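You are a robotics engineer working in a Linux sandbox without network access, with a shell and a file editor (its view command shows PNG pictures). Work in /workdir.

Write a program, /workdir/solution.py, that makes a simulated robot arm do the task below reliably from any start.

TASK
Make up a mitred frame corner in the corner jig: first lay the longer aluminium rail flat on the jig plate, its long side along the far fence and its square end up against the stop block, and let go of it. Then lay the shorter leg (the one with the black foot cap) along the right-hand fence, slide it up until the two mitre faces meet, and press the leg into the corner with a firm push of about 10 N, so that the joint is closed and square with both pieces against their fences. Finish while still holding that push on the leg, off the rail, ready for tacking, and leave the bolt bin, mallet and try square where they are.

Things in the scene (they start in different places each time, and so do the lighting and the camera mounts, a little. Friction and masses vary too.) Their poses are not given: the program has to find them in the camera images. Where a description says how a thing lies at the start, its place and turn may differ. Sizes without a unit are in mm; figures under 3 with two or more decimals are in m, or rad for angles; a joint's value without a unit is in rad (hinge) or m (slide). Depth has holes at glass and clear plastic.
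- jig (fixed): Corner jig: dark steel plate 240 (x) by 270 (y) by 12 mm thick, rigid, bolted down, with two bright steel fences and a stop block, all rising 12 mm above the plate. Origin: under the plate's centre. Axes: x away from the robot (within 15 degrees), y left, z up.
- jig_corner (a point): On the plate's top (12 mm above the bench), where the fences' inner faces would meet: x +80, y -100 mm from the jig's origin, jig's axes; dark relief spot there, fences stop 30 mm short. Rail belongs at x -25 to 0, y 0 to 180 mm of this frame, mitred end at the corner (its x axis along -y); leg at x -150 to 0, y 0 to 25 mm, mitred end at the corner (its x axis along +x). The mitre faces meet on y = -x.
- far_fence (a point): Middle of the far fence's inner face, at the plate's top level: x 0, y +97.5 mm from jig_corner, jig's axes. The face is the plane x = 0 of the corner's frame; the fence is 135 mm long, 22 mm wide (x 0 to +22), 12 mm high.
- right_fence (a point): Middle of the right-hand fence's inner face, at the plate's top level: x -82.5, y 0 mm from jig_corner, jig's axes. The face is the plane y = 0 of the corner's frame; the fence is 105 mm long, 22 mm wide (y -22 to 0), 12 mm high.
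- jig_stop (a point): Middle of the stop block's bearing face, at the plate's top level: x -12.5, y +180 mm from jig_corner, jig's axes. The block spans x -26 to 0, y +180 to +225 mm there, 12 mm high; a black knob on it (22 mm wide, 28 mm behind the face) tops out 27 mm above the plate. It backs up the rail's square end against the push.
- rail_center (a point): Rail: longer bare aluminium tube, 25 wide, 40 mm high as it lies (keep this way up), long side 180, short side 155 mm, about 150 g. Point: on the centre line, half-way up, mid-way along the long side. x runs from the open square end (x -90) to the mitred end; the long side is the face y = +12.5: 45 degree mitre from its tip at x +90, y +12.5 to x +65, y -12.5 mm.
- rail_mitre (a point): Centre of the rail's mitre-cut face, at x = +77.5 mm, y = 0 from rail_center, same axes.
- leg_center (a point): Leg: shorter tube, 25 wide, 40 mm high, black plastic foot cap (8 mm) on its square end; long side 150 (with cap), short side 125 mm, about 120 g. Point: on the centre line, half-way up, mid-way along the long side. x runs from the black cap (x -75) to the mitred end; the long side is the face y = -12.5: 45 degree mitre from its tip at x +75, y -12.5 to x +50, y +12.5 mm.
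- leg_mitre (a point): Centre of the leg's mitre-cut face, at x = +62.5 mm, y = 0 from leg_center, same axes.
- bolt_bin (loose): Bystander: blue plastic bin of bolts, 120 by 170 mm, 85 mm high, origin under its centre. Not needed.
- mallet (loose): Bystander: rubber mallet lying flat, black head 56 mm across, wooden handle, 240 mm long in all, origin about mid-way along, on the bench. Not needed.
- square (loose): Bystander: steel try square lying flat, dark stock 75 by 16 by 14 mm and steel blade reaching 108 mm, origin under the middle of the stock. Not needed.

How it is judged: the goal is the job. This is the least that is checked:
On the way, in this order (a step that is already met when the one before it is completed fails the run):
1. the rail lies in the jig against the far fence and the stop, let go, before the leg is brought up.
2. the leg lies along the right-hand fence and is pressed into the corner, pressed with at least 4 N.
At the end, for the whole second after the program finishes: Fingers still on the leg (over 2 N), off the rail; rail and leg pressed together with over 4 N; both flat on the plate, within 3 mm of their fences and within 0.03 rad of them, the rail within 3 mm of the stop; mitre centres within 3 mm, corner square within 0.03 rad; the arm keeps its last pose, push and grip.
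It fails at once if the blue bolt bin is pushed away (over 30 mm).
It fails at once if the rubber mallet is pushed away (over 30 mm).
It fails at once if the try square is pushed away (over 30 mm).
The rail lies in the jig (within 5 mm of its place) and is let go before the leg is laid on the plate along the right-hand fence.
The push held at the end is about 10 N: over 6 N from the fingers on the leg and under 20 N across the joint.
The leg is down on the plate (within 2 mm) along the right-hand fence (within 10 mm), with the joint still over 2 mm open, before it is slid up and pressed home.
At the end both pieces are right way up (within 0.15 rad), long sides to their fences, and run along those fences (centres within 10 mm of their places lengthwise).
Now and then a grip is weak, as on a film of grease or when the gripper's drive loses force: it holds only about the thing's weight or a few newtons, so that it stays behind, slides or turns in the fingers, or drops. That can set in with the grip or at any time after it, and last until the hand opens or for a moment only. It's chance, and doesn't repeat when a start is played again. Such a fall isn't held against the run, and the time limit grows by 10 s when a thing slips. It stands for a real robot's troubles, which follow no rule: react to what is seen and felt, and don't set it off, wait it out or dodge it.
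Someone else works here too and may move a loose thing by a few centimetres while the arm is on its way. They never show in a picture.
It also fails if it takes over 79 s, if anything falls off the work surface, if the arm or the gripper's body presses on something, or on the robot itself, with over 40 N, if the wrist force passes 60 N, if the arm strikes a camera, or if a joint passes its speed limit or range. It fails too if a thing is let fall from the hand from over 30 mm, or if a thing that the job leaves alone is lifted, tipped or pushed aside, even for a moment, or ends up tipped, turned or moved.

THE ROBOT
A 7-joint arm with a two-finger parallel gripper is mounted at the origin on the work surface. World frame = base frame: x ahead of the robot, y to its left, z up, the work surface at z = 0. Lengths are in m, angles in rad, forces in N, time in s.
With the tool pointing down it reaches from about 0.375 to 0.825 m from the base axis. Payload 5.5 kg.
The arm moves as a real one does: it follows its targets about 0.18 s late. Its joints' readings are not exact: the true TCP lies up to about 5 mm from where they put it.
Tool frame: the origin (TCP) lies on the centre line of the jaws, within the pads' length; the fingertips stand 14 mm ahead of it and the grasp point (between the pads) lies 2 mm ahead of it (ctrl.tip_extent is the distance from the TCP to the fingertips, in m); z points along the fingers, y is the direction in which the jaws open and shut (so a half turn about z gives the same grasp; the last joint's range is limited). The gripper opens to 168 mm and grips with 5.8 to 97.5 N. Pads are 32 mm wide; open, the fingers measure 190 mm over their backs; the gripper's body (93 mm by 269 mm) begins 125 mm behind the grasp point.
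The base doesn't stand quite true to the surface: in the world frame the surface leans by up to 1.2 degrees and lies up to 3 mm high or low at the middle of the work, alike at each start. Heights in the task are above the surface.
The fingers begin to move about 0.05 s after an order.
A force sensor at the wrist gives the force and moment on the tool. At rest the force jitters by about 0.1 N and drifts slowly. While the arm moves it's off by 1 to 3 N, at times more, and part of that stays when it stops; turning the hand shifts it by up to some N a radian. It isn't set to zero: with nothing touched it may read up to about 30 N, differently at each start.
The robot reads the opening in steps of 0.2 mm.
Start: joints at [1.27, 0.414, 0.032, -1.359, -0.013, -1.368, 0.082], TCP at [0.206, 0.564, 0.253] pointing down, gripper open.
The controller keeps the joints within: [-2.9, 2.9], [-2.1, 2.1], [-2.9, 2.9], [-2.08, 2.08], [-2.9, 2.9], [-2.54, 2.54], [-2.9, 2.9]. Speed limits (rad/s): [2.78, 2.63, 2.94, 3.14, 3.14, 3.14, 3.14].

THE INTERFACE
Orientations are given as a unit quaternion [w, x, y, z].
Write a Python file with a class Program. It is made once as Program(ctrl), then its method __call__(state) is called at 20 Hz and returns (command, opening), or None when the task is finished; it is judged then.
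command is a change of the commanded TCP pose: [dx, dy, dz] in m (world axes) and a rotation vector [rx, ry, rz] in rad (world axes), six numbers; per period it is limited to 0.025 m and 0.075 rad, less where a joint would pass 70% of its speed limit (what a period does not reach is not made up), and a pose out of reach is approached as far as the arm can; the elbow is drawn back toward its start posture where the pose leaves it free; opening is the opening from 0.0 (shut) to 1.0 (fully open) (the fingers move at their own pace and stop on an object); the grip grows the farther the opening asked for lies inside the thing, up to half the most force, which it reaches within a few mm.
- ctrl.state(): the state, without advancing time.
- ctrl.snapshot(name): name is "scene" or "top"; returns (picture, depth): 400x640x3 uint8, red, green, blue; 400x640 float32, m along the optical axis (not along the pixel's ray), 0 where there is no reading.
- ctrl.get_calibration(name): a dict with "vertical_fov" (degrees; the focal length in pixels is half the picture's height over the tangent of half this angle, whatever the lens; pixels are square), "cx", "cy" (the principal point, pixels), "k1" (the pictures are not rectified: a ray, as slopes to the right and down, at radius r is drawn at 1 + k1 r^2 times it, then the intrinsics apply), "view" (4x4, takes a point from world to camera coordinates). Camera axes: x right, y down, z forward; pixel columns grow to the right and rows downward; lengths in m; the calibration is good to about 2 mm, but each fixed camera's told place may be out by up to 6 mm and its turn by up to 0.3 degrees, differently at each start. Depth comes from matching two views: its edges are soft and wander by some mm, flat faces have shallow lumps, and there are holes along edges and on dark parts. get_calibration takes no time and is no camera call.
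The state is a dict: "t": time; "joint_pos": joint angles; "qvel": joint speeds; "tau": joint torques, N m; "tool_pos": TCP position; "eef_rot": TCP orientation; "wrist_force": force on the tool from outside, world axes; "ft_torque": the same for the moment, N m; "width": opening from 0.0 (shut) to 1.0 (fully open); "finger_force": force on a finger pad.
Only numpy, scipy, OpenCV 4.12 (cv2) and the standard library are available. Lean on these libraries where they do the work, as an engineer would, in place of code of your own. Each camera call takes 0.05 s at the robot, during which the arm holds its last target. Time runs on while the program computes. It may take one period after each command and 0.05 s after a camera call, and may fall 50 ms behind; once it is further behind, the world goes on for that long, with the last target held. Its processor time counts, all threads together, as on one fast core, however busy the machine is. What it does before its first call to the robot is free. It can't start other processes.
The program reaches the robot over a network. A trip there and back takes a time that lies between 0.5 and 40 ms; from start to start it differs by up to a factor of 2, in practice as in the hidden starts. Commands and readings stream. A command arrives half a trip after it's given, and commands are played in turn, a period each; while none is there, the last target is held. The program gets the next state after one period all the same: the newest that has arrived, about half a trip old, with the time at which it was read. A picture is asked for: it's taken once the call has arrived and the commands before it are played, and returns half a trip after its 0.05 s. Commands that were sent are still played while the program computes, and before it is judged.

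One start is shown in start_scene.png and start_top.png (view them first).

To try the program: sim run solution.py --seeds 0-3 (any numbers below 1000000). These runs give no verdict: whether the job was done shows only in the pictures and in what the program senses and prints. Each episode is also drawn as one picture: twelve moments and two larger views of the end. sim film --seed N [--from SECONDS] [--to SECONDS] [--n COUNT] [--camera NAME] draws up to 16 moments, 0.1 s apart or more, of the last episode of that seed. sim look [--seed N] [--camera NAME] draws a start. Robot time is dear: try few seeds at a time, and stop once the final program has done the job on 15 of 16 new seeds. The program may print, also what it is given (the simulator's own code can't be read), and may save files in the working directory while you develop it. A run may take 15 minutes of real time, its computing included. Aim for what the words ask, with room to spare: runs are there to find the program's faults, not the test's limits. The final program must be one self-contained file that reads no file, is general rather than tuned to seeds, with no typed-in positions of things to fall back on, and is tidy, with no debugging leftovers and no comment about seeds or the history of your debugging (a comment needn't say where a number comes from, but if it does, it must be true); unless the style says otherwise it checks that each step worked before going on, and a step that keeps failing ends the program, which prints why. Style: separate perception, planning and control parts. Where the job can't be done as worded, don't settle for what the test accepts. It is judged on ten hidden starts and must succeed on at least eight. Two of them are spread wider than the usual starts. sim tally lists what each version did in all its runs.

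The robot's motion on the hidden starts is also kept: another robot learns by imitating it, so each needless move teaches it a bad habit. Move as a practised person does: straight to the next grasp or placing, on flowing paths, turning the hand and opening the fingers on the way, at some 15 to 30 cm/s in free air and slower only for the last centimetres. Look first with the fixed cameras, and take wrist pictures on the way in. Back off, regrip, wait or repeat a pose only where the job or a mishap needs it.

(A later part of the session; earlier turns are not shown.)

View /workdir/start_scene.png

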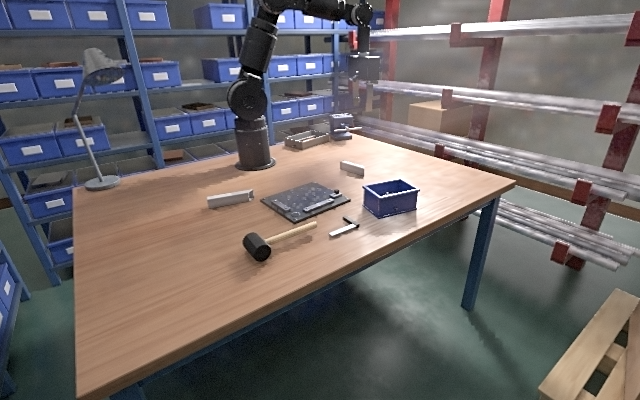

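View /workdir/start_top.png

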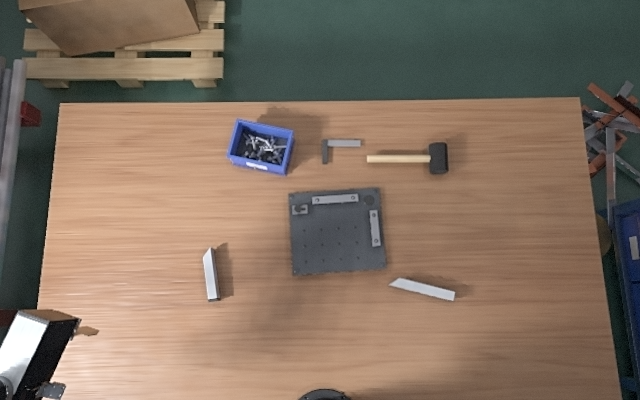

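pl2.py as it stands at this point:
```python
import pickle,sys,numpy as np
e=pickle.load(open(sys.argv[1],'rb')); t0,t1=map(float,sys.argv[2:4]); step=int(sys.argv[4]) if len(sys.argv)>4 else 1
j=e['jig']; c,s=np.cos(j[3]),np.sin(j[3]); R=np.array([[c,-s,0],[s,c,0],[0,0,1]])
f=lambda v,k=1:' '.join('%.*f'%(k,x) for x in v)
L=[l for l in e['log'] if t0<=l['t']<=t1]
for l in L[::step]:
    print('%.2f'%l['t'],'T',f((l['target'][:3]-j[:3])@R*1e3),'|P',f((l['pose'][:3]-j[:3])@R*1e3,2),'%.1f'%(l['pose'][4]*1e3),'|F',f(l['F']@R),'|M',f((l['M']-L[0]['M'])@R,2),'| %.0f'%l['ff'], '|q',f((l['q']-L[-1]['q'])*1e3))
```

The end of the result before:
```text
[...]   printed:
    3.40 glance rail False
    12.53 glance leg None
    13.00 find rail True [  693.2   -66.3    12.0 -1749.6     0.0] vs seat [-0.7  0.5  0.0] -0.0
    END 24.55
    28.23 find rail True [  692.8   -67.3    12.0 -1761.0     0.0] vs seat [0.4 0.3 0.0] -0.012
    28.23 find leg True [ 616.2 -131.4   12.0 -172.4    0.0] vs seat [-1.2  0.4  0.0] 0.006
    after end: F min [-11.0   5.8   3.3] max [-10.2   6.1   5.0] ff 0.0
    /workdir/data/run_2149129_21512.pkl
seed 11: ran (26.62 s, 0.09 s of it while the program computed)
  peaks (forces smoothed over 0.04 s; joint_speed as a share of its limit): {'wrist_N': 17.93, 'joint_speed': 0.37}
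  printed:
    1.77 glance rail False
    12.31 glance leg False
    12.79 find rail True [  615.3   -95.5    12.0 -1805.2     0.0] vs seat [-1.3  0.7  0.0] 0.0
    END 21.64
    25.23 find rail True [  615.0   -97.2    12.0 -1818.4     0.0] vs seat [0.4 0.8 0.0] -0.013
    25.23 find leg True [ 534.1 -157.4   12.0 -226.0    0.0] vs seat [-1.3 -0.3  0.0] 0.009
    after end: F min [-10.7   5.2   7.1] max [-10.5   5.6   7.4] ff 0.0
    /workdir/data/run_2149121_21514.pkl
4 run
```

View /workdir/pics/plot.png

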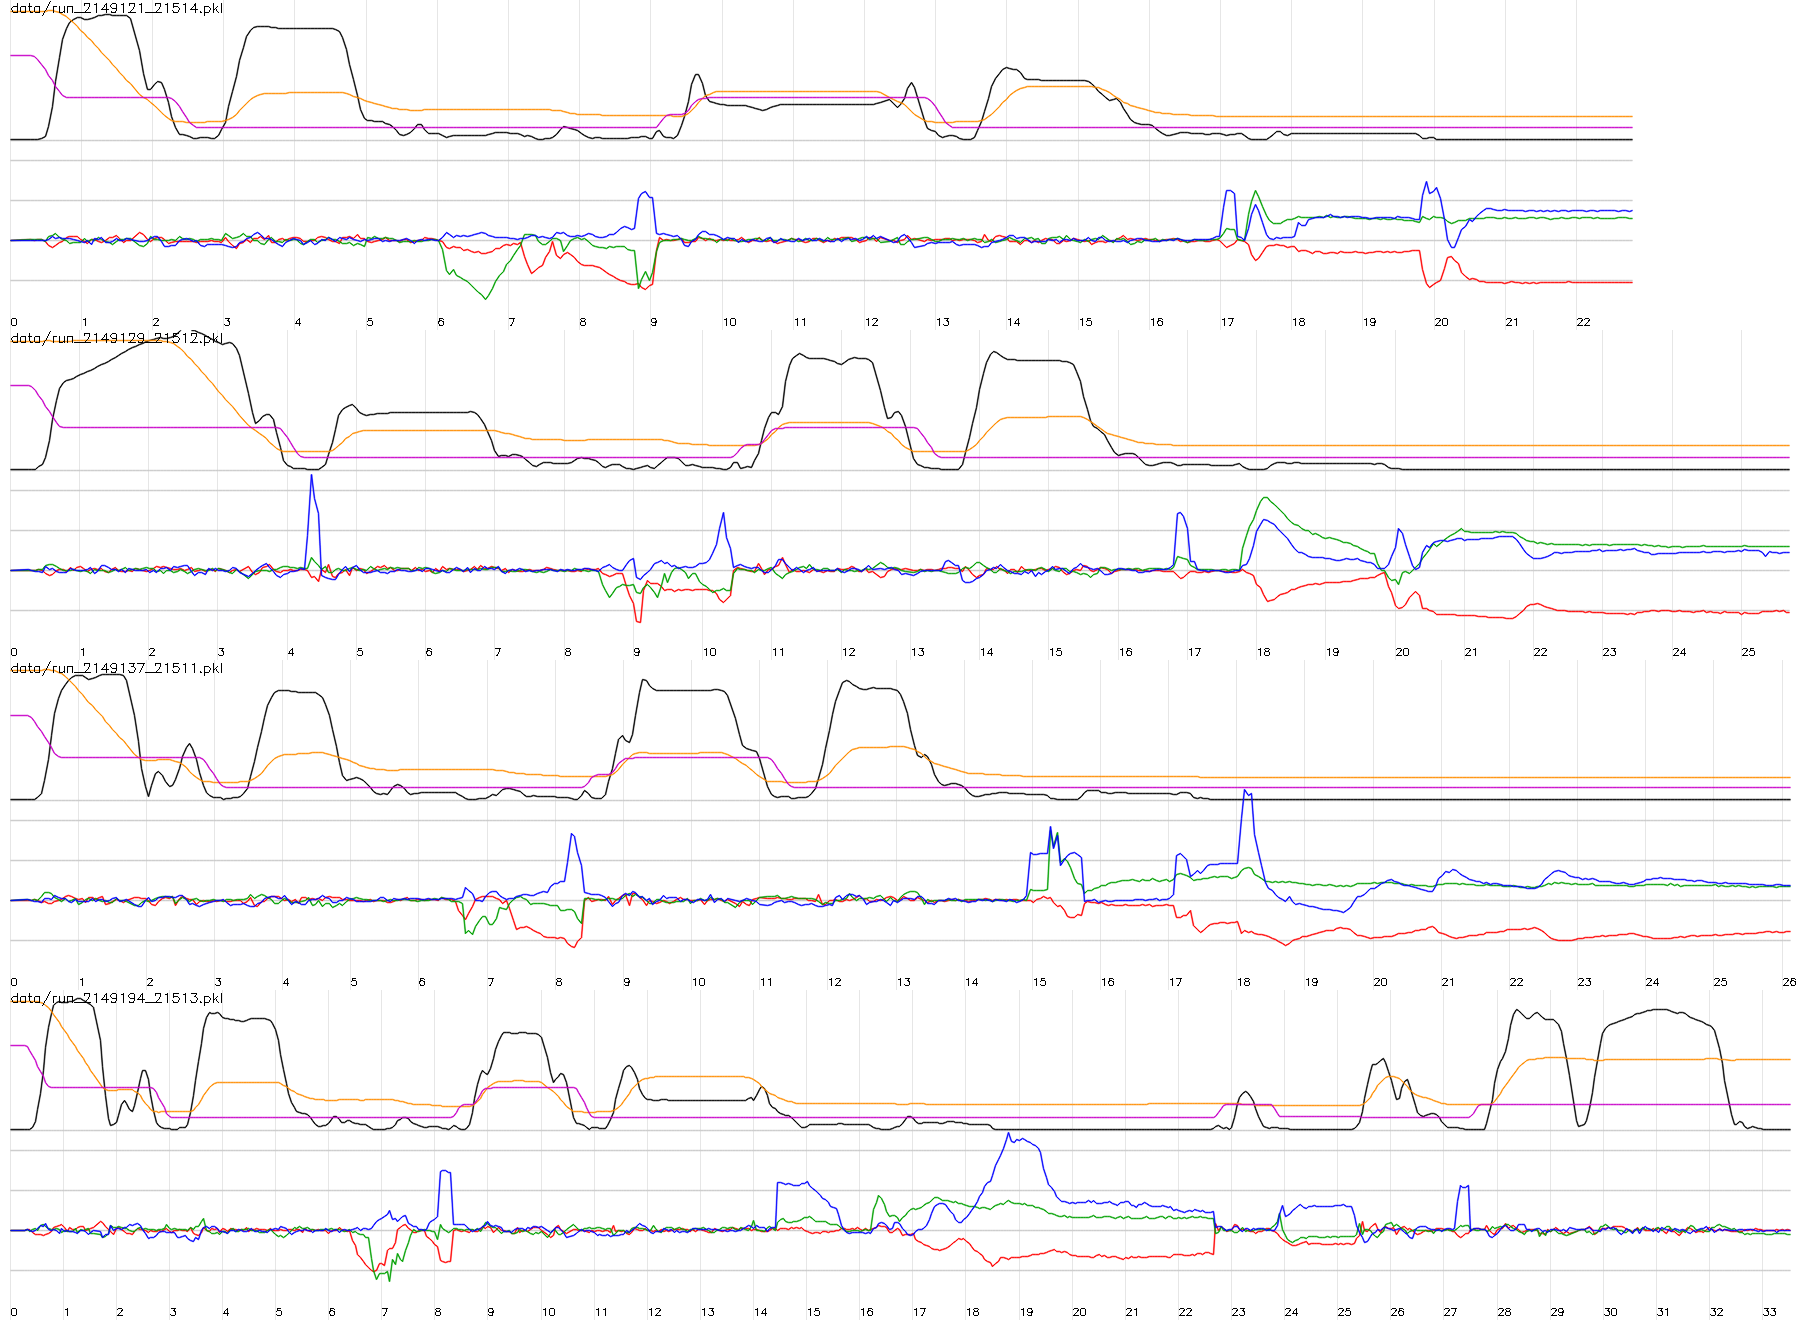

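```bash
cd /workdir; sim film --seed 9 --from 13 --to 28 --n 16; python3 pl2.py data/run_2149194* 10.3 17.5 3 | cut -d'|' -f1-5; python3 pl2.py data/run_2149194* 22.3 25.5 3 | cut -d'|' -f1-5; python3 - <<'E'
import pickle,cv2,numpy as np,glob
e=pickle.load(open(glob.glob('data/run_2149194*')[0],'rb'))
print([(p[0],p[1]['t']) for p in e['pics']])
tops=[p[2] for p in e['pics'] if p[0]=='top']
cv2.imwrite('pics/b.png',np.vstack([np.hstack([cv2.resize(t[170:320,200:440,::-1],None,fx=4,fy=4,interpolation=cv2.INTER_CUBIC) for t in tops[i:i+2]]) for i in (0,2)]))
for l in e['log'][::10]: print('%.1f'%l['t'],np.round(l['q']*57.3),round(l['w']*1e3,1),end=' ; ')
E
```

View /workdir/pics/b.png

```text
picture: /workdir/pics/part_0_9.png
10.32 T -136.8 -159.0 25.4 |P -131.67 -157.20 55.44 -7.3 |F 1.1 -1.1 0.6 |M 0.00 0.00 0.00 | 0 
10.47 T -136.8 -159.0 24.0 |P -136.15 -159.37 35.42 -1.4 |F -0.8 0.1 -1.8 |M 0.10 0.10 0.02 | 0 
10.71 T -136.8 -159.0 24.0 |P -136.03 -157.59 24.56 -1.3 |F -0.1 0.2 -0.5 |M 0.10 0.05 0.02 | 0 
10.86 T -136.8 -159.0 24.0 |P -136.98 -158.29 23.29 1.2 |F -0.3 0.4 -0.1 |M 0.11 0.06 0.02 | 0 
11.01 T -136.8 -159.0 24.0 |P -136.68 -158.29 23.71 0.1 |F -0.3 0.4 -0.6 |M 0.05 0.05 0.02 | 0 
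11.16 T -136.7 -158.6 28.3 |P -136.55 -158.61 24.40 -1.0 |F -0.4 0.3 -1.3 |M 0.11 0.04 0.02 | 7 
11.31 T -136.0 -154.2 46.7 |P -136.23 -159.00 25.56 -1.7 |F -0.6 0.3 -1.6 |M 0.15 0.10 0.03 | 6 
11.46 T -134.5 -144.4 69.3 |P -137.99 -156.15 33.74 0.3 |F -0.2 -0.1 -1.3 |M 0.10 0.14 0.03 | 49 
11.61 T -132.8 -133.5 87.7 |P -137.08 -150.29 53.43 0.7 |F -0.9 -0.6 -0.1 |M 0.07 0.04 0.03 | 49 
11.76 T -131.1 -122.6 92.0 |P -135.07 -141.72 75.43 -1.1 |F 0.4 0.7 0.4 |M 0.07 0.09 0.05 | 49 
11.91 T -129.4 -111.7 92.0 |P -132.37 -130.87 88.42 -3.8 |F -0.1 0.3 1.2 |M 0.06 0.10 0.04 | 49 
12.06 T -127.7 -100.8 92.0 |P -129.45 -120.25 92.30 -5.8 |F -0.2 -0.0 -0.6 |M 0.05 0.14 0.03 | 49 
12.21 T -126.0 -89.9 92.0 |P -125.63 -110.15 94.96 -10.1 |F -0.5 -0.4 -0.3 |M 0.06 0.18 0.04 | 49 
12.36 T -124.4 -79.0 92.0 |P -124.23 -98.95 95.06 -8.5 |F -0.1 0.5 0.2 |M 0.04 0.24 0.02 | 49 
12.51 T -122.7 -68.1 92.0 |P -122.72 -87.83 94.87 -6.7 |F 0.1 0.2 -0.6 |M 0.06 0.25 -0.00 | 49 
12.66 T -121.0 -57.2 92.0 |P -121.01 -76.85 94.80 -5.2 |F 0.3 0.2 -0.4 |M 0.07 0.27 -0.01 | 49 
12.81 T -119.3 -46.2 92.0 |P -119.18 -65.93 94.73 -3.8 |F -0.5 0.2 -0.2 |M 0.09 0.29 -0.04 | 49 
12.96 T -117.6 -35.3 92.0 |P -117.20 -55.14 94.66 -2.3 |F 0.1 0.3 0.2 |M 0.13 0.33 -0.08 | 49 
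13.11 T -115.9 -24.4 92.0 |P -115.59 -44.08 94.59 -0.3 |F -0.3 0.0 0.1 |M 0.14 0.35 -0.09 | 49 
13.26 T -114.2 -13.5 92.0 |P -113.90 -33.08 94.52 1.5 |F 0.4 -0.6 0.0 |M 0.16 0.36 -0.13 | 49 
13.41 T -112.5 -2.6 92.0 |P -112.22 -22.09 94.45 3.2 |F -0.3 0.6 -0.1 |M 0.21 0.37 -0.16 | 49 
13.56 T -110.8 8.3 92.0 |P -110.55 -11.10 94.39 4.5 |F 0.2 0.7 -0.2 |M 0.22 0.37 -0.18 | 49 
13.71 T -109.2 18.8 90.7 |P -108.87 -0.12 94.33 5.6 |F 0.2 -0.2 -0.1 |M 0.26 0.37 -0.20 | 49 
13.86 T -108.2 25.3 78.2 |P -107.08 10.71 93.99 6.5 |F 0.4 0.2 0.5 |M 0.27 0.31 -0.22 | 49 
14.01 T -108.0 26.5 61.8 |P -107.53 20.88 88.70 3.1 |F 0.0 2.4 0.3 |M 0.59 0.31 -0.23 | 49 
14.16 T -108.0 26.5 55.6 |P -107.73 23.80 75.03 2.2 |F -0.4 -0.2 0.7 |M 0.27 0.34 -0.25 | 6 
14.31 T -108.0 26.5 50.0 |P -107.33 28.16 61.66 0.9 |F -0.2 0.9 0.4 |M 0.44 0.39 -0.23 | 5 
14.46 T -108.0 26.5 44.1 |P -108.19 26.72 53.64 -2.5 |F -0.2 1.8 12.0 |M 0.99 0.35 -0.25 | 6 
14.61 T -108.0 26.5 40.4 |P -108.01 26.54 47.66 -2.7 |F 0.4 2.1 11.5 |M 1.06 0.38 -0.22 | 6 
14.76 T -108.0 25.8 40.0 |P -107.97 26.57 42.61 -2.6 |F 0.5 2.0 11.0 |M 0.95 0.23 -0.20 | 6 
14.91 T -108.0 23.7 40.2 |P -108.09 26.51 40.23 -3.0 |F 0.6 2.6 11.7 |M 1.10 0.28 -0.23 | 6 
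15.06 T -108.0 21.6 40.3 |P -108.21 25.32 40.02 -3.1 |F -0.7 3.4 11.1 |M 1.16 0.62 -0.27 | 6 
15.21 T -108.0 19.5 40.4 |P -108.28 23.19 40.07 -3.0 |F -0.7 2.2 9.4 |M 1.01 0.59 -0.24 | 6 
15.36 T -108.0 17.4 40.5 |P -108.32 21.04 40.12 -3.1 |F -0.5 2.1 7.7 |M 0.94 0.55 -0.24 | 6 
15.51 T -108.0 15.3 40.5 |P -108.34 18.92 40.15 -3.1 |F -0.5 1.3 5.6 |M 0.77 0.51 -0.26 | 6 
15.66 T -108.0 13.2 40.5 |P -108.29 16.68 40.19 -2.8 |F 0.4 0.4 1.1 |M 0.44 0.40 -0.26 | 6 
15.81 T -108.0 11.1 40.5 |P -108.17 14.58 40.51 -2.0 |F 0.1 -0.3 -0.8 |M 0.32 0.30 -0.22 | 6 
15.96 T -108.0 9.0 40.4 |P -107.93 12.55 40.86 -1.3 |F 0.5 -0.1 -0.6 |M 0.33 0.30 -0.23 | 6 
16.11 T -108.0 6.9 40.3 |P -107.84 10.49 40.93 -1.1 |F 0.3 0.1 -1.0 |M 0.32 0.30 -0.23 | 6 
16.26 T -108.0 7.7 40.1 |P -107.85 8.64 40.81 -1.1 |F 0.4 5.2 0.5 |M 1.82 0.26 -0.39 | 6 
16.41 T -107.2 7.9 39.8 |P -107.83 8.36 40.50 -1.4 |F 1.0 7.9 1.8 |M 2.71 0.11 -0.44 | 8 
16.56 T -104.6 7.9 39.5 |P -107.79 8.55 40.42 -1.5 |F -0.7 3.4 0.0 |M 1.36 0.54 -0.35 | 7 
16.71 T -102.1 7.9 39.2 |P -107.25 8.65 39.83 -2.7 |F 0.4 3.2 1.9 |M 1.31 0.37 -0.34 | 6 
16.86 T -99.5 7.9 38.8 |P -105.56 8.62 39.44 -2.7 |F -1.2 3.7 -0.3 |M 1.50 0.72 -0.36 | 6 
17.01 T -97.0 7.9 38.3 |P -100.70 8.51 40.31 1.6 |F -0.9 5.3 -1.1 |M 2.02 0.67 -0.41 | 7 
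17.16 T -94.4 7.9 37.8 |P -97.78 8.36 40.25 3.0 |F -3.2 5.6 0.1 |M 2.15 1.27 -0.55 | 9 
17.31 T -91.9 7.9 37.3 |P -95.03 8.34 39.69 3.5 |F -4.1 6.9 2.6 |M 2.53 1.62 -0.58 | 11 
17.46 T -89.3 8.1 37.6 |P -92.14 8.34 39.22 4.3 |F -4.8 8.1 6.3 |M 2.76 1.93 -0.61 | 12 
22.31 T -72.0 8.7 40.9 |P -72.32 8.00 40.36 -0.1 |F -6.3 3.2 5.1 |M 0.00 0.00 0.00 | 22 
22.46 T -71.9 8.7 40.9 |P -72.04 8.00 40.43 0.2 |F -6.0 3.1 4.8 |M 0.01 -0.04 0.02 | 22 
22.61 T -71.7 8.7 40.9 |P -71.70 8.00 40.53 0.6 |F -5.8 2.9 4.4 |M -0.08 -0.05 0.06 | 22 
22.76 T -71.9 8.7 40.9 |P -70.88 7.63 40.86 1.6 |F -0.1 -0.5 0.8 |M -1.19 -1.47 0.63 | 0 
22.91 T -77.2 8.6 40.2 |P -70.53 7.87 41.19 1.5 |F -0.3 -0.0 -0.0 |M -1.11 -1.52 0.63 | 0 
23.06 T -89.9 8.3 38.5 |P -71.10 8.10 41.55 1.4 |F 1.5 -0.7 0.9 |M -1.19 -1.73 0.63 | 0 
23.21 T -102.6 8.1 36.7 |P -81.72 9.41 39.66 -3.3 |F 0.2 0.6 -0.3 |M -1.09 -1.65 0.62 | 0 
23.36 T -107.8 8.0 36.0 |P -95.78 7.56 38.32 -2.9 |F -0.4 -0.2 -0.2 |M -1.17 -1.54 0.62 | 0 
23.51 T -108.0 8.0 36.0 |P -105.02 7.71 37.58 -1.5 |F -0.5 0.2 0.5 |M -1.16 -1.50 0.62 | 0 
23.66 T -108.0 8.0 36.0 |P -107.10 8.07 37.06 -0.4 |F 0.3 0.0 -0.1 |M -1.11 -1.57 0.61 | 0 
23.81 T -108.0 8.0 36.0 |P -107.78 8.13 36.64 -1.0 |F -0.3 1.1 -0.0 |M -0.90 -1.40 0.62 | 0 
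23.96 T -108.0 8.0 36.0 |P -108.29 8.45 36.64 -1.3 |F -2.4 0.0 6.2 |M -1.03 -1.04 0.18 | 41 
24.11 T -108.0 8.0 36.0 |P -107.95 8.55 36.78 -1.0 |F -3.6 -2.9 4.1 |M -1.83 -0.78 0.13 | 46 
24.26 T -108.0 8.0 36.0 |P -107.86 8.51 36.69 -1.0 |F -3.7 -2.3 6.1 |M -1.63 -0.71 0.13 | 46 
24.41 T -108.0 8.0 36.0 |P -107.89 8.48 36.70 -1.1 |F -2.9 -2.2 5.3 |M -1.56 -0.96 0.15 | 46 
24.56 T -108.0 8.0 36.0 |P -107.87 8.48 36.70 -1.0 |F -3.5 -1.7 6.1 |M -1.48 -0.78 0.13 | 46 
24.71 T -108.0 8.0 36.0 |P -107.85 8.49 36.70 -1.0 |F -3.6 -1.8 5.9 |M -1.48 -0.76 0.15 | 46 
24.86 T -108.0 8.0 36.0 |P -107.86 8.47 36.70 -1.0 |F -3.5 -1.8 6.0 |M -1.47 -0.78 0.15 | 46 
25.01 T -108.0 8.0 36.0 |P -107.86 8.47 36.70 -1.0 |F -3.5 -1.8 6.0 |M -1.49 -0.79 0.13 | 46 
25.16 T -108.0 8.0 36.3 |P -107.84 8.49 36.71 -0.9 |F -3.4 -1.5 5.9 |M -1.49 -0.78 0.15 | 46 
25.31 T -108.0 8.0 45.6 |P -107.84 8.47 36.74 -0.9 |F -3.3 -1.7 3.6 |M -1.46 -0.76 0.16 | 46 
25.46 T -108.3 9.4 68.0 |P -107.72 8.07 38.86 0.4 |F 2.0 -1.1 -1.9 |M -1.34 -1.73 0.58 | 47 
[('top', 0.0667), ('scene', 0.1417), ('scene', 1.65), ('scene', 10.075), ('top', 10.5583), ('top', 29.4417), ('top', 32.3667), ('scene', 33.6417)]
0.0 [ 73.  24.   2. -78.  -1. -78.   5.] 168.1 ; 0.7 [ 70.  24.   2. -80.  -1. -76.  -2.] 87.9 ; 1.2 [ 57.  28.   1. -84.  -0. -68. -26.] 84.0 ; 1.8 [ 44.  37.   3. -82.  -2. -61. -47.] 84.0 ; 2.3 [ 44.  36.   3. -85.  -2. -60. -50.] 84.0 ; 2.8 [ 44.  38.   2. -87.  -2. -55. -50.] 65.4 ; 3.3 [ 44.  38.   2. -87.  -2. -55. -50.] 25.1 ; 3.8 [ 41.  33.   0. -89.  -1. -59. -55.] 24.9 ; 4.3 [ 32.  28.  -3. -96.  -1. -57. -67.] 24.9 ; 4.8 [ 22.  27.  -6. -99.  -2. -55. -80.] 24.9 ; 5.3 [  13.   28.   -7. -100.   -2.  -52.  -89.] 24.9 ; 5.8 [  13.   30.   -7. -101.   -3.  -50.  -89.] 24.9 ; 6.3 [  13.   30.   -7. -100.   -3.  -50.  -89.] 24.9 ; 6.8 [ 14.  30.  -6. -99.  -3. -51. -88.] 24.9 ; 7.3 [ 13.  30.  -6. -99.  -3. -51. -89.] 25.1 ; 7.8 [  8.  30.  -4. -99.   1. -51. -94.] 25.1 ; 8.3 [  8.  31.  -3. -99.   1. -51.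 -94.] 25.1 ; 8.8 [  8.  30.  -3. -99.   1. -52. -94.] 60.8 ; 9.3 [  5.  27.  -8. -98.   4. -55. -84.] 84.0 ; 9.8 [ -2.  28. -16. -98.   9. -55. -64.] 84.0 ; 10.4 [-10.  33. -20. -97.  12. -52. -49.] 84.0 ; 11.0 [-12.  34. -17. -99.  11. -49. -48.] 27.8 ; 11.5 [-13.  32. -15. -99.  10. -50. -44.] 24.9 ; 12.0 [ -5.  29. -21. -97.  11. -56. -11.] 24.9 ; 12.5 [  3.  29. -27. -98.  14. -56.  27.] 24.9 ; 13.0 [ 10.  30. -32. -98.  18. -56.  65.] 24.9 ; 13.5 [ 18.  32. -36. -98.  21. -57. 103.] 24.9 ; 14.0 [ 24.  33. -40. -99.  24. -57. 140.] 24.9 ; 14.5 [  22.   34.  -35. -102.   24.  -52.  149.] 25.1 ; 15.0 [  20.   34.  -31. -103.   21.  -50.  151.] 25.1 ; 15.5 [  17.   32.  -29. -104.   19.  -49.  152.] 25.1 ; 16.0 [  15.   32.  -26. -104.   17.  -49.  153.] 25.1 ; 16.5 [  13.   31.  -25. -104.   16.  -49.  153.] 25.1 ; 17.0 [  12.   31.  -23. -104.   15.  -49.  154.] 25.1 ; 17.5 [  11.   31.  -22. -103.   14.  -49.  155.] 25.1 ; 18.0 [  11.   31.  -21. -102.   13.  -49.  156.] 25.1 ; 18.5 [  10.   32.  -20. -101.   13.  -50.  157.] 25.4 ; 19.0 [  10.   32.  -20. -101.   13.  -50.  157.] 25.4 ; 19.5 [  10.   32.  -20. -101.   13.  -50.  157.] 25.1 ; 20.0 [  10.   32.  -20. -101.   12.  -50.  157.] 25.1 ; 20.5 [  10.   32.  -20. -101.   12.  -50.  157.] 25.1 ; 21.0 [  10.   32.  -20. -101.   12.  -50.  157.] 25.1 ; 21.5 [  10.   32.  -19. -101.   12.  -50.  157.] 25.1 ; 22.0 [  10.   32.  -19. -101.   12.  -50.  158.] 25.1 ; 22.5 [  10.   32.  -19. -100.   12.  -50.  158.] 25.1 ; 23.0 [  10.   32.  -19. -100.   12.  -50.  158.] 51.7 ; 23.5 [  10.   30.  -20. -105.   12.  -48.  156.] 51.9 ; 24.0 [  10.   29.  -20. -106.   12.  -48.  156.] 26.3 ; 24.5 [  10.   29.  -20. -106.   12.  -47.  156.] 26.1 ; 25.0 [   9.   29.  -19. -106.   12.  -47.  157.] 26.1 ; 25.5 [   9.   29.  -19. -106.   11.  -48.  157.] 25.6 ; 26.0 [  16.   23.  -22. -105.   10.  -53.  162.] 25.4 ; 26.5 [  18.   26.  -23. -108.   12.  -49.  163.] 25.1 ; 27.0 [  18.   27.  -22. -109.   12.  -47.  162.] 25.1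 ; 27.5 [  18.   27.  -22. -109.   13.  -46.  162.] 25.1 ; 28.0 [  18.   27.  -22. -109.   12.  -48.  162.] 51.9 ; 28.5 [  11.   20.  -25. -106.    9.  -57.  151.] 51.9 ; 29.0 [  -7.   20.  -25. -103.    9.  -59.  129.] 51.9 ; 29.5 [-24.  23. -21. -98.   8. -60. 114.] 51.9 ; 30.0 [ -20.   19.  -17. -103.    6.  -59.  114.] 51.9 ; 30.5 [  -7.   12.  -12. -112.    2.  -57.  116.] 51.9 ; 31.0 [   8.    8.   -5. -116.    0.  -57.  121.] 51.9 ; 31.5 [  22.    8.    3. -115.   -1.  -57.  125.] 51.9 ; 32.0 [  32.   13.    9. -110.   -3.  -58.  125.] 51.9 ; 32.6 [  37.   17.   10. -105.   -4.  -59.  123.] 51.9 ; 33.1 [  39.   17.    7. -104.   -3.  -59.  122.] 51.9 ;
```

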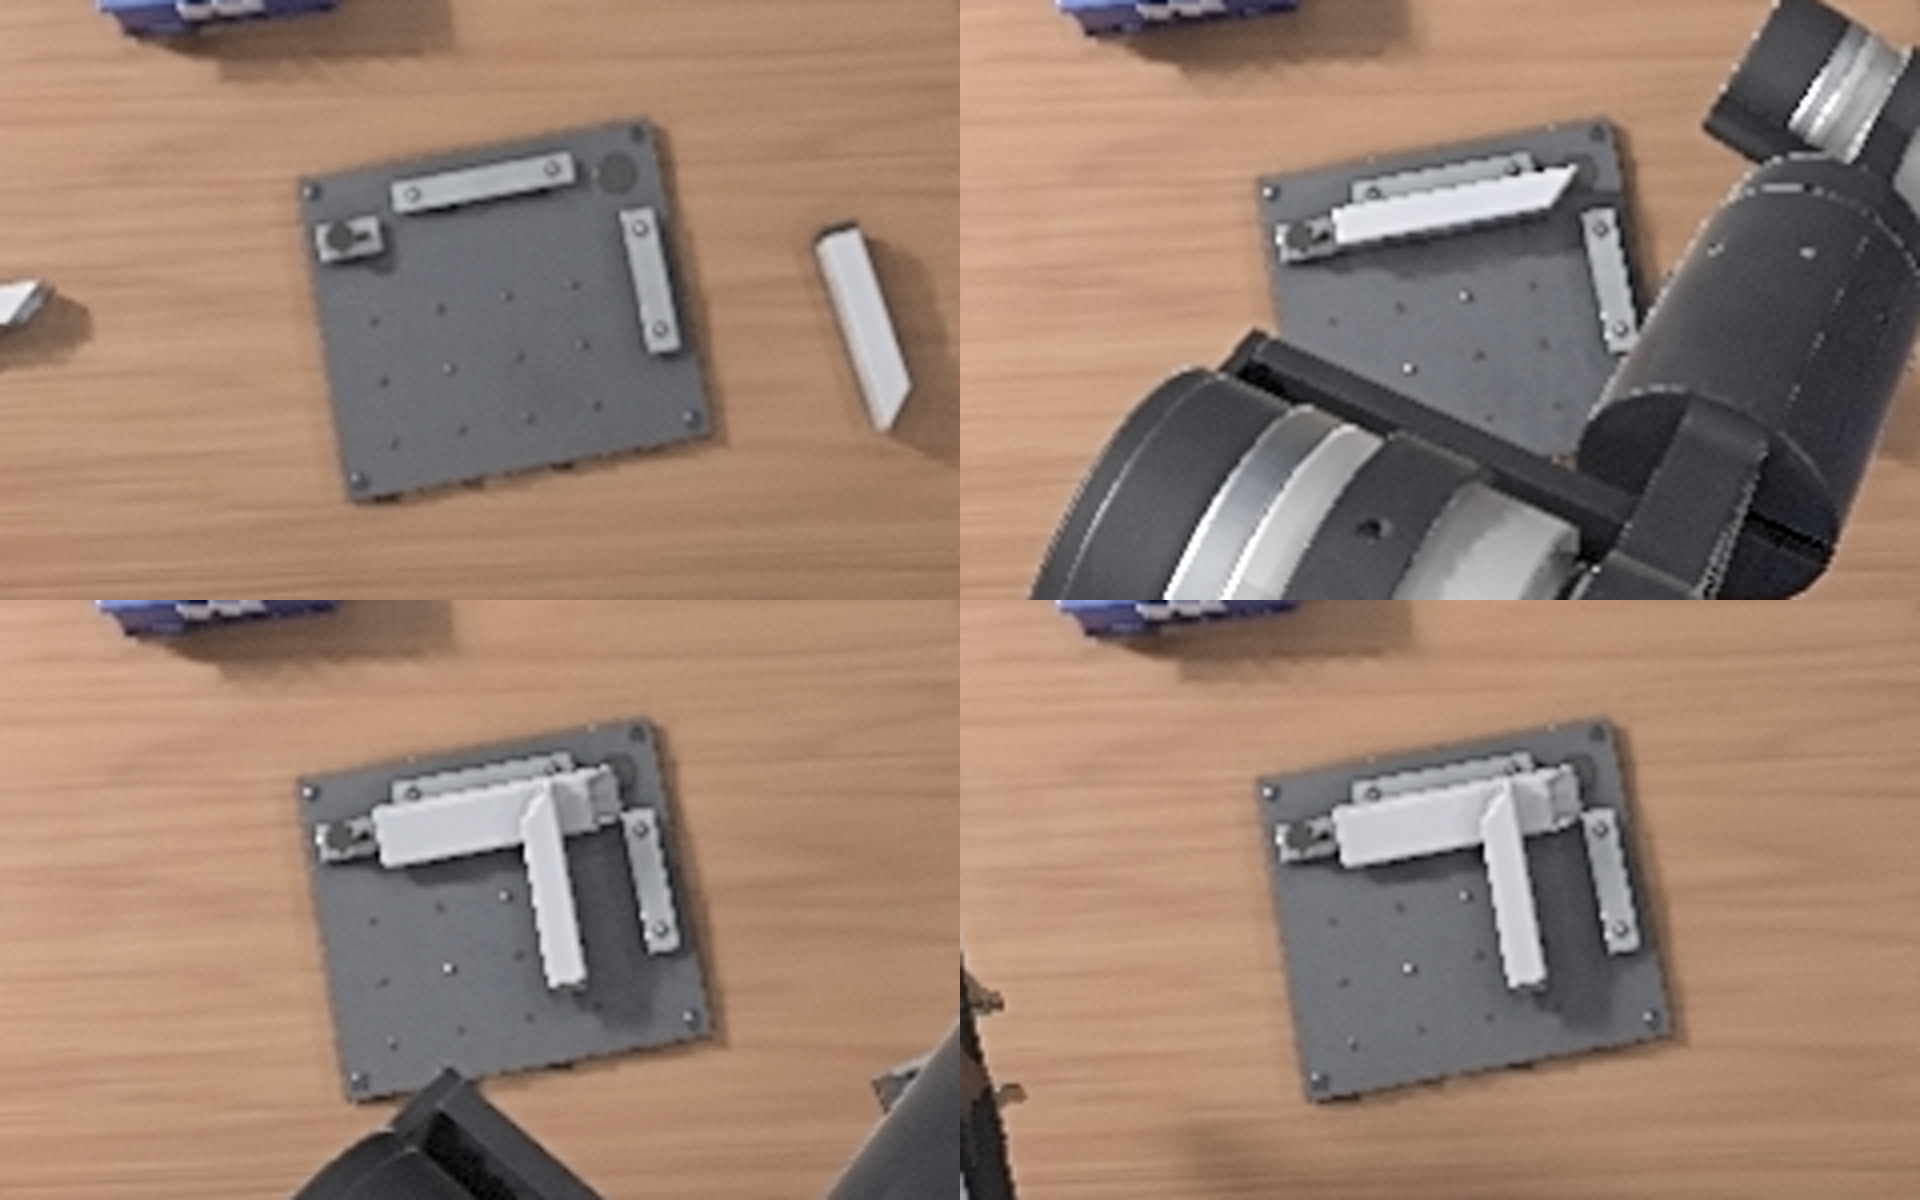

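View /workdir/pics/part_0_9.png

```bash
cd /workdir; python3 pl2.py data/run_2149194* 6.2 8.5 3 | cut -d'|' -f1-5; python3 pl2.py data/run_2149194* 14.25 14.6 | cut -d'|' -f1-5; cat > summ.py <<'E'
import pickle,sys,numpy as np
np.set_printoptions(precision=1,suppress=True,linewidth=200,floatmode='fixed')
for fn in sys.argv[1:]:
    e=pickle.load(open(fn,'rb')); L=e['log']; j=e['jig']; c,s=np.cos(j[3]),np.sin(j[3]); R=np.array([[c,-s,0],[s,c,0],[0,0,1]])
    P=lambda l:(l['pose'][:3]-j[:3])@R*1e3
    a=[l for l in L if any('seat_rail' in t for t in l['tag']) and any('feel_for' in t for t in l['tag'])]
    b=[l for l in L if any('press_home' in t for t in l['tag'])]
    print(fn,'rail',P(a[-1])-[-12.5,96,36] if a else '','leg',P(b[-1])-[-80,12.5,36] if b else '','Mz %.2f'%(b[-1]['M'][2]-[l for l in L if l['t']<b[0]['t']-1.6][-1]['M'][2]) if b else '', 'q7 %.1f'%b[-1]['q'][6] if b else '')
E
python3 summ.py data/run_* old/run_2148* old/run_2146462* old/run_2146505*
```

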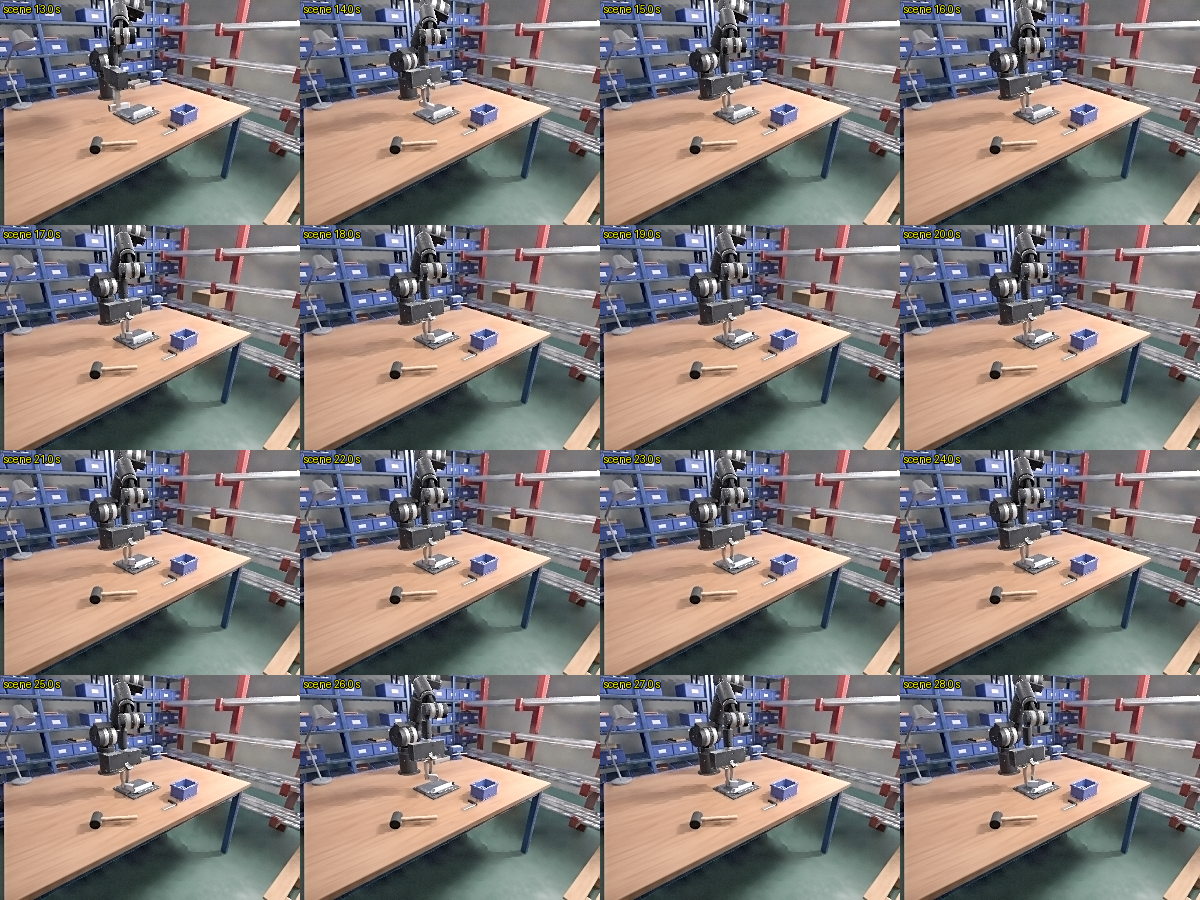

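```text
6.20 T -18.1 88.4 48.0 |P -20.62 83.54 48.09 83.9 |F 0.6 0.1 -0.5 |M 0.00 0.00 0.00 | 49 
6.35 T -16.0 90.5 48.0 |P -18.84 85.81 48.32 84.0 |F -0.3 -0.1 -0.0 |M 0.03 0.10 -0.02 | 49 
6.50 T -17.5 92.6 48.0 |P -17.77 88.78 48.27 84.1 |F -3.8 -0.5 0.4 |M -0.24 1.38 -0.04 | 49 
6.65 T -17.6 94.7 48.0 |P -17.65 91.02 48.00 84.4 |F -7.9 -1.0 0.3 |M -0.46 2.40 -0.09 | 49 
6.80 T -17.8 93.9 48.0 |P -17.59 92.63 48.09 85.4 |F -10.0 -7.1 0.4 |M -2.03 3.06 -0.10 | 49 
6.95 T -18.0 93.5 47.9 |P -17.60 92.78 48.24 87.3 |F -8.4 -10.9 2.6 |M -3.01 2.55 -0.09 | 49 
7.10 T -18.2 92.7 46.0 |P -17.52 92.88 48.23 87.3 |F -5.1 -10.3 3.9 |M -2.75 1.56 -0.01 | 6 
7.25 T -18.2 91.1 41.4 |P -17.44 93.09 47.64 83.6 |F -3.1 -8.6 3.0 |M -2.40 0.93 -0.11 | 6 
7.40 T -18.1 90.1 38.3 |P -18.54 93.46 44.15 56.1 |F 1.1 -7.8 3.3 |M -2.23 -0.33 -0.09 | 6 
7.55 T -17.9 90.0 37.6 |P -19.70 91.94 40.20 21.3 |F 0.1 -1.4 1.5 |M -0.45 -0.06 -0.05 | 5 
7.70 T -17.6 90.0 36.6 |P -18.98 90.48 38.66 4.1 |F -0.1 -0.3 0.1 |M -0.21 0.09 -0.00 | 5 
7.85 T -17.2 90.2 35.5 |P -17.92 90.52 38.38 0.6 |F -1.7 -0.1 0.2 |M -0.28 0.54 -0.10 | 5 
8.00 T -17.1 90.5 34.5 |P -17.77 90.97 37.18 -0.4 |F -3.7 -0.3 2.6 |M -0.23 1.08 -0.14 | 7 
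8.15 T -17.2 90.9 35.5 |P -17.93 90.81 35.96 -0.6 |F -7.8 0.4 14.8 |M -0.13 2.18 -0.11 | 7 
8.30 T -17.2 91.0 35.5 |P -17.92 90.83 35.71 -0.6 |F -7.8 -0.5 14.5 |M -0.36 2.17 -0.10 | 7 
8.45 T -17.2 91.0 37.0 |P -16.74 91.20 35.63 -0.8 |F -0.1 0.2 1.4 |M -0.17 0.10 -0.01 | 0 
14.26 T -108.0 26.5 52.0 |P -107.34 27.33 65.26 1.5 |F -0.4 0.5 -0.3 |M 0.00 0.00 0.00 | 5 
14.31 T -108.0 26.5 50.0 |P -107.33 28.16 61.66 0.9 |F -0.2 0.9 0.4 |M 0.11 0.08 0.03 | 5 
14.36 T -108.0 26.5 48.0 |P -107.62 27.87 58.74 -0.3 |F 0.4 0.3 0.7 |M 0.11 0.01 0.05 | 5 
14.41 T -108.0 26.5 46.0 |P -107.91 27.25 56.12 -1.5 |F 0.3 -0.2 0.7 |M 0.07 0.01 0.05 | 5 
14.46 T -108.0 26.5 44.1 |P -108.19 26.72 53.64 -2.5 |F -0.2 1.8 12.0 |M 0.66 0.04 0.01 | 6 
14.51 T -108.0 26.5 42.4 |P -108.24 26.52 51.51 -3.0 |F 0.3 2.6 12.0 |M 0.86 0.06 0.03 | 6 
14.56 T -108.0 26.5 41.1 |P -108.13 26.52 49.56 -3.0 |F 0.5 2.8 11.6 |M 0.82 0.10 0.04 | 6 
data/run_2149121_21514.pkl rail [  9.3 -10.0   0.4] leg [ 9.1 -0.9 -1.2] Mz -0.27 q7 0.0
data/run_2149129_21512.pkl rail [ 3.3 -5.4  0.9] leg [ 2.5 -2.5  1.4] Mz -0.23 q7 0.1
data/run_2149137_21511.pkl rail [ 1.5 -1.4 -0.9] leg [ 3.8 -0.0 -2.8] Mz -0.14 q7 -0.1
data/run_2149194_21513.pkl rail [-5.4 -5.2 -0.2] leg [ 8.2 -4.5  4.5] Mz -0.59 q7 2.7
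old/run_2148357_18328.pkl rail [ 3.8 -2.4 -0.4] leg [ 1.5  0.5 -0.5] Mz -0.51 q7 -0.1
old/run_2148363_18332.pkl rail [3.9 0.1 1.8] leg [-2.6 -0.7 -0.3] Mz -0.55 q7 0.2
old/run_2148370_18329.pkl rail [ 1.5 -1.4 -0.9] leg [ 2.7 -0.0 -2.0] Mz -0.16 q7 -0.2
old/run_2148385_18330.pkl rail [-5.4 -5.2 -0.2] leg [ 5.5 -4.3  4.2] Mz -0.85 q7 2.7
old/run_2146462_11906.pkl rail [3.8 1.4 1.0] leg [-1.6 -2.4 -1.9] Mz -0.10 q7 -0.0
old/run_2146505_11903.pkl rail [1.6 7.8 5.4] leg [ 3.1  1.2 -2.5] Mz -0.50 q7 -0.1
```

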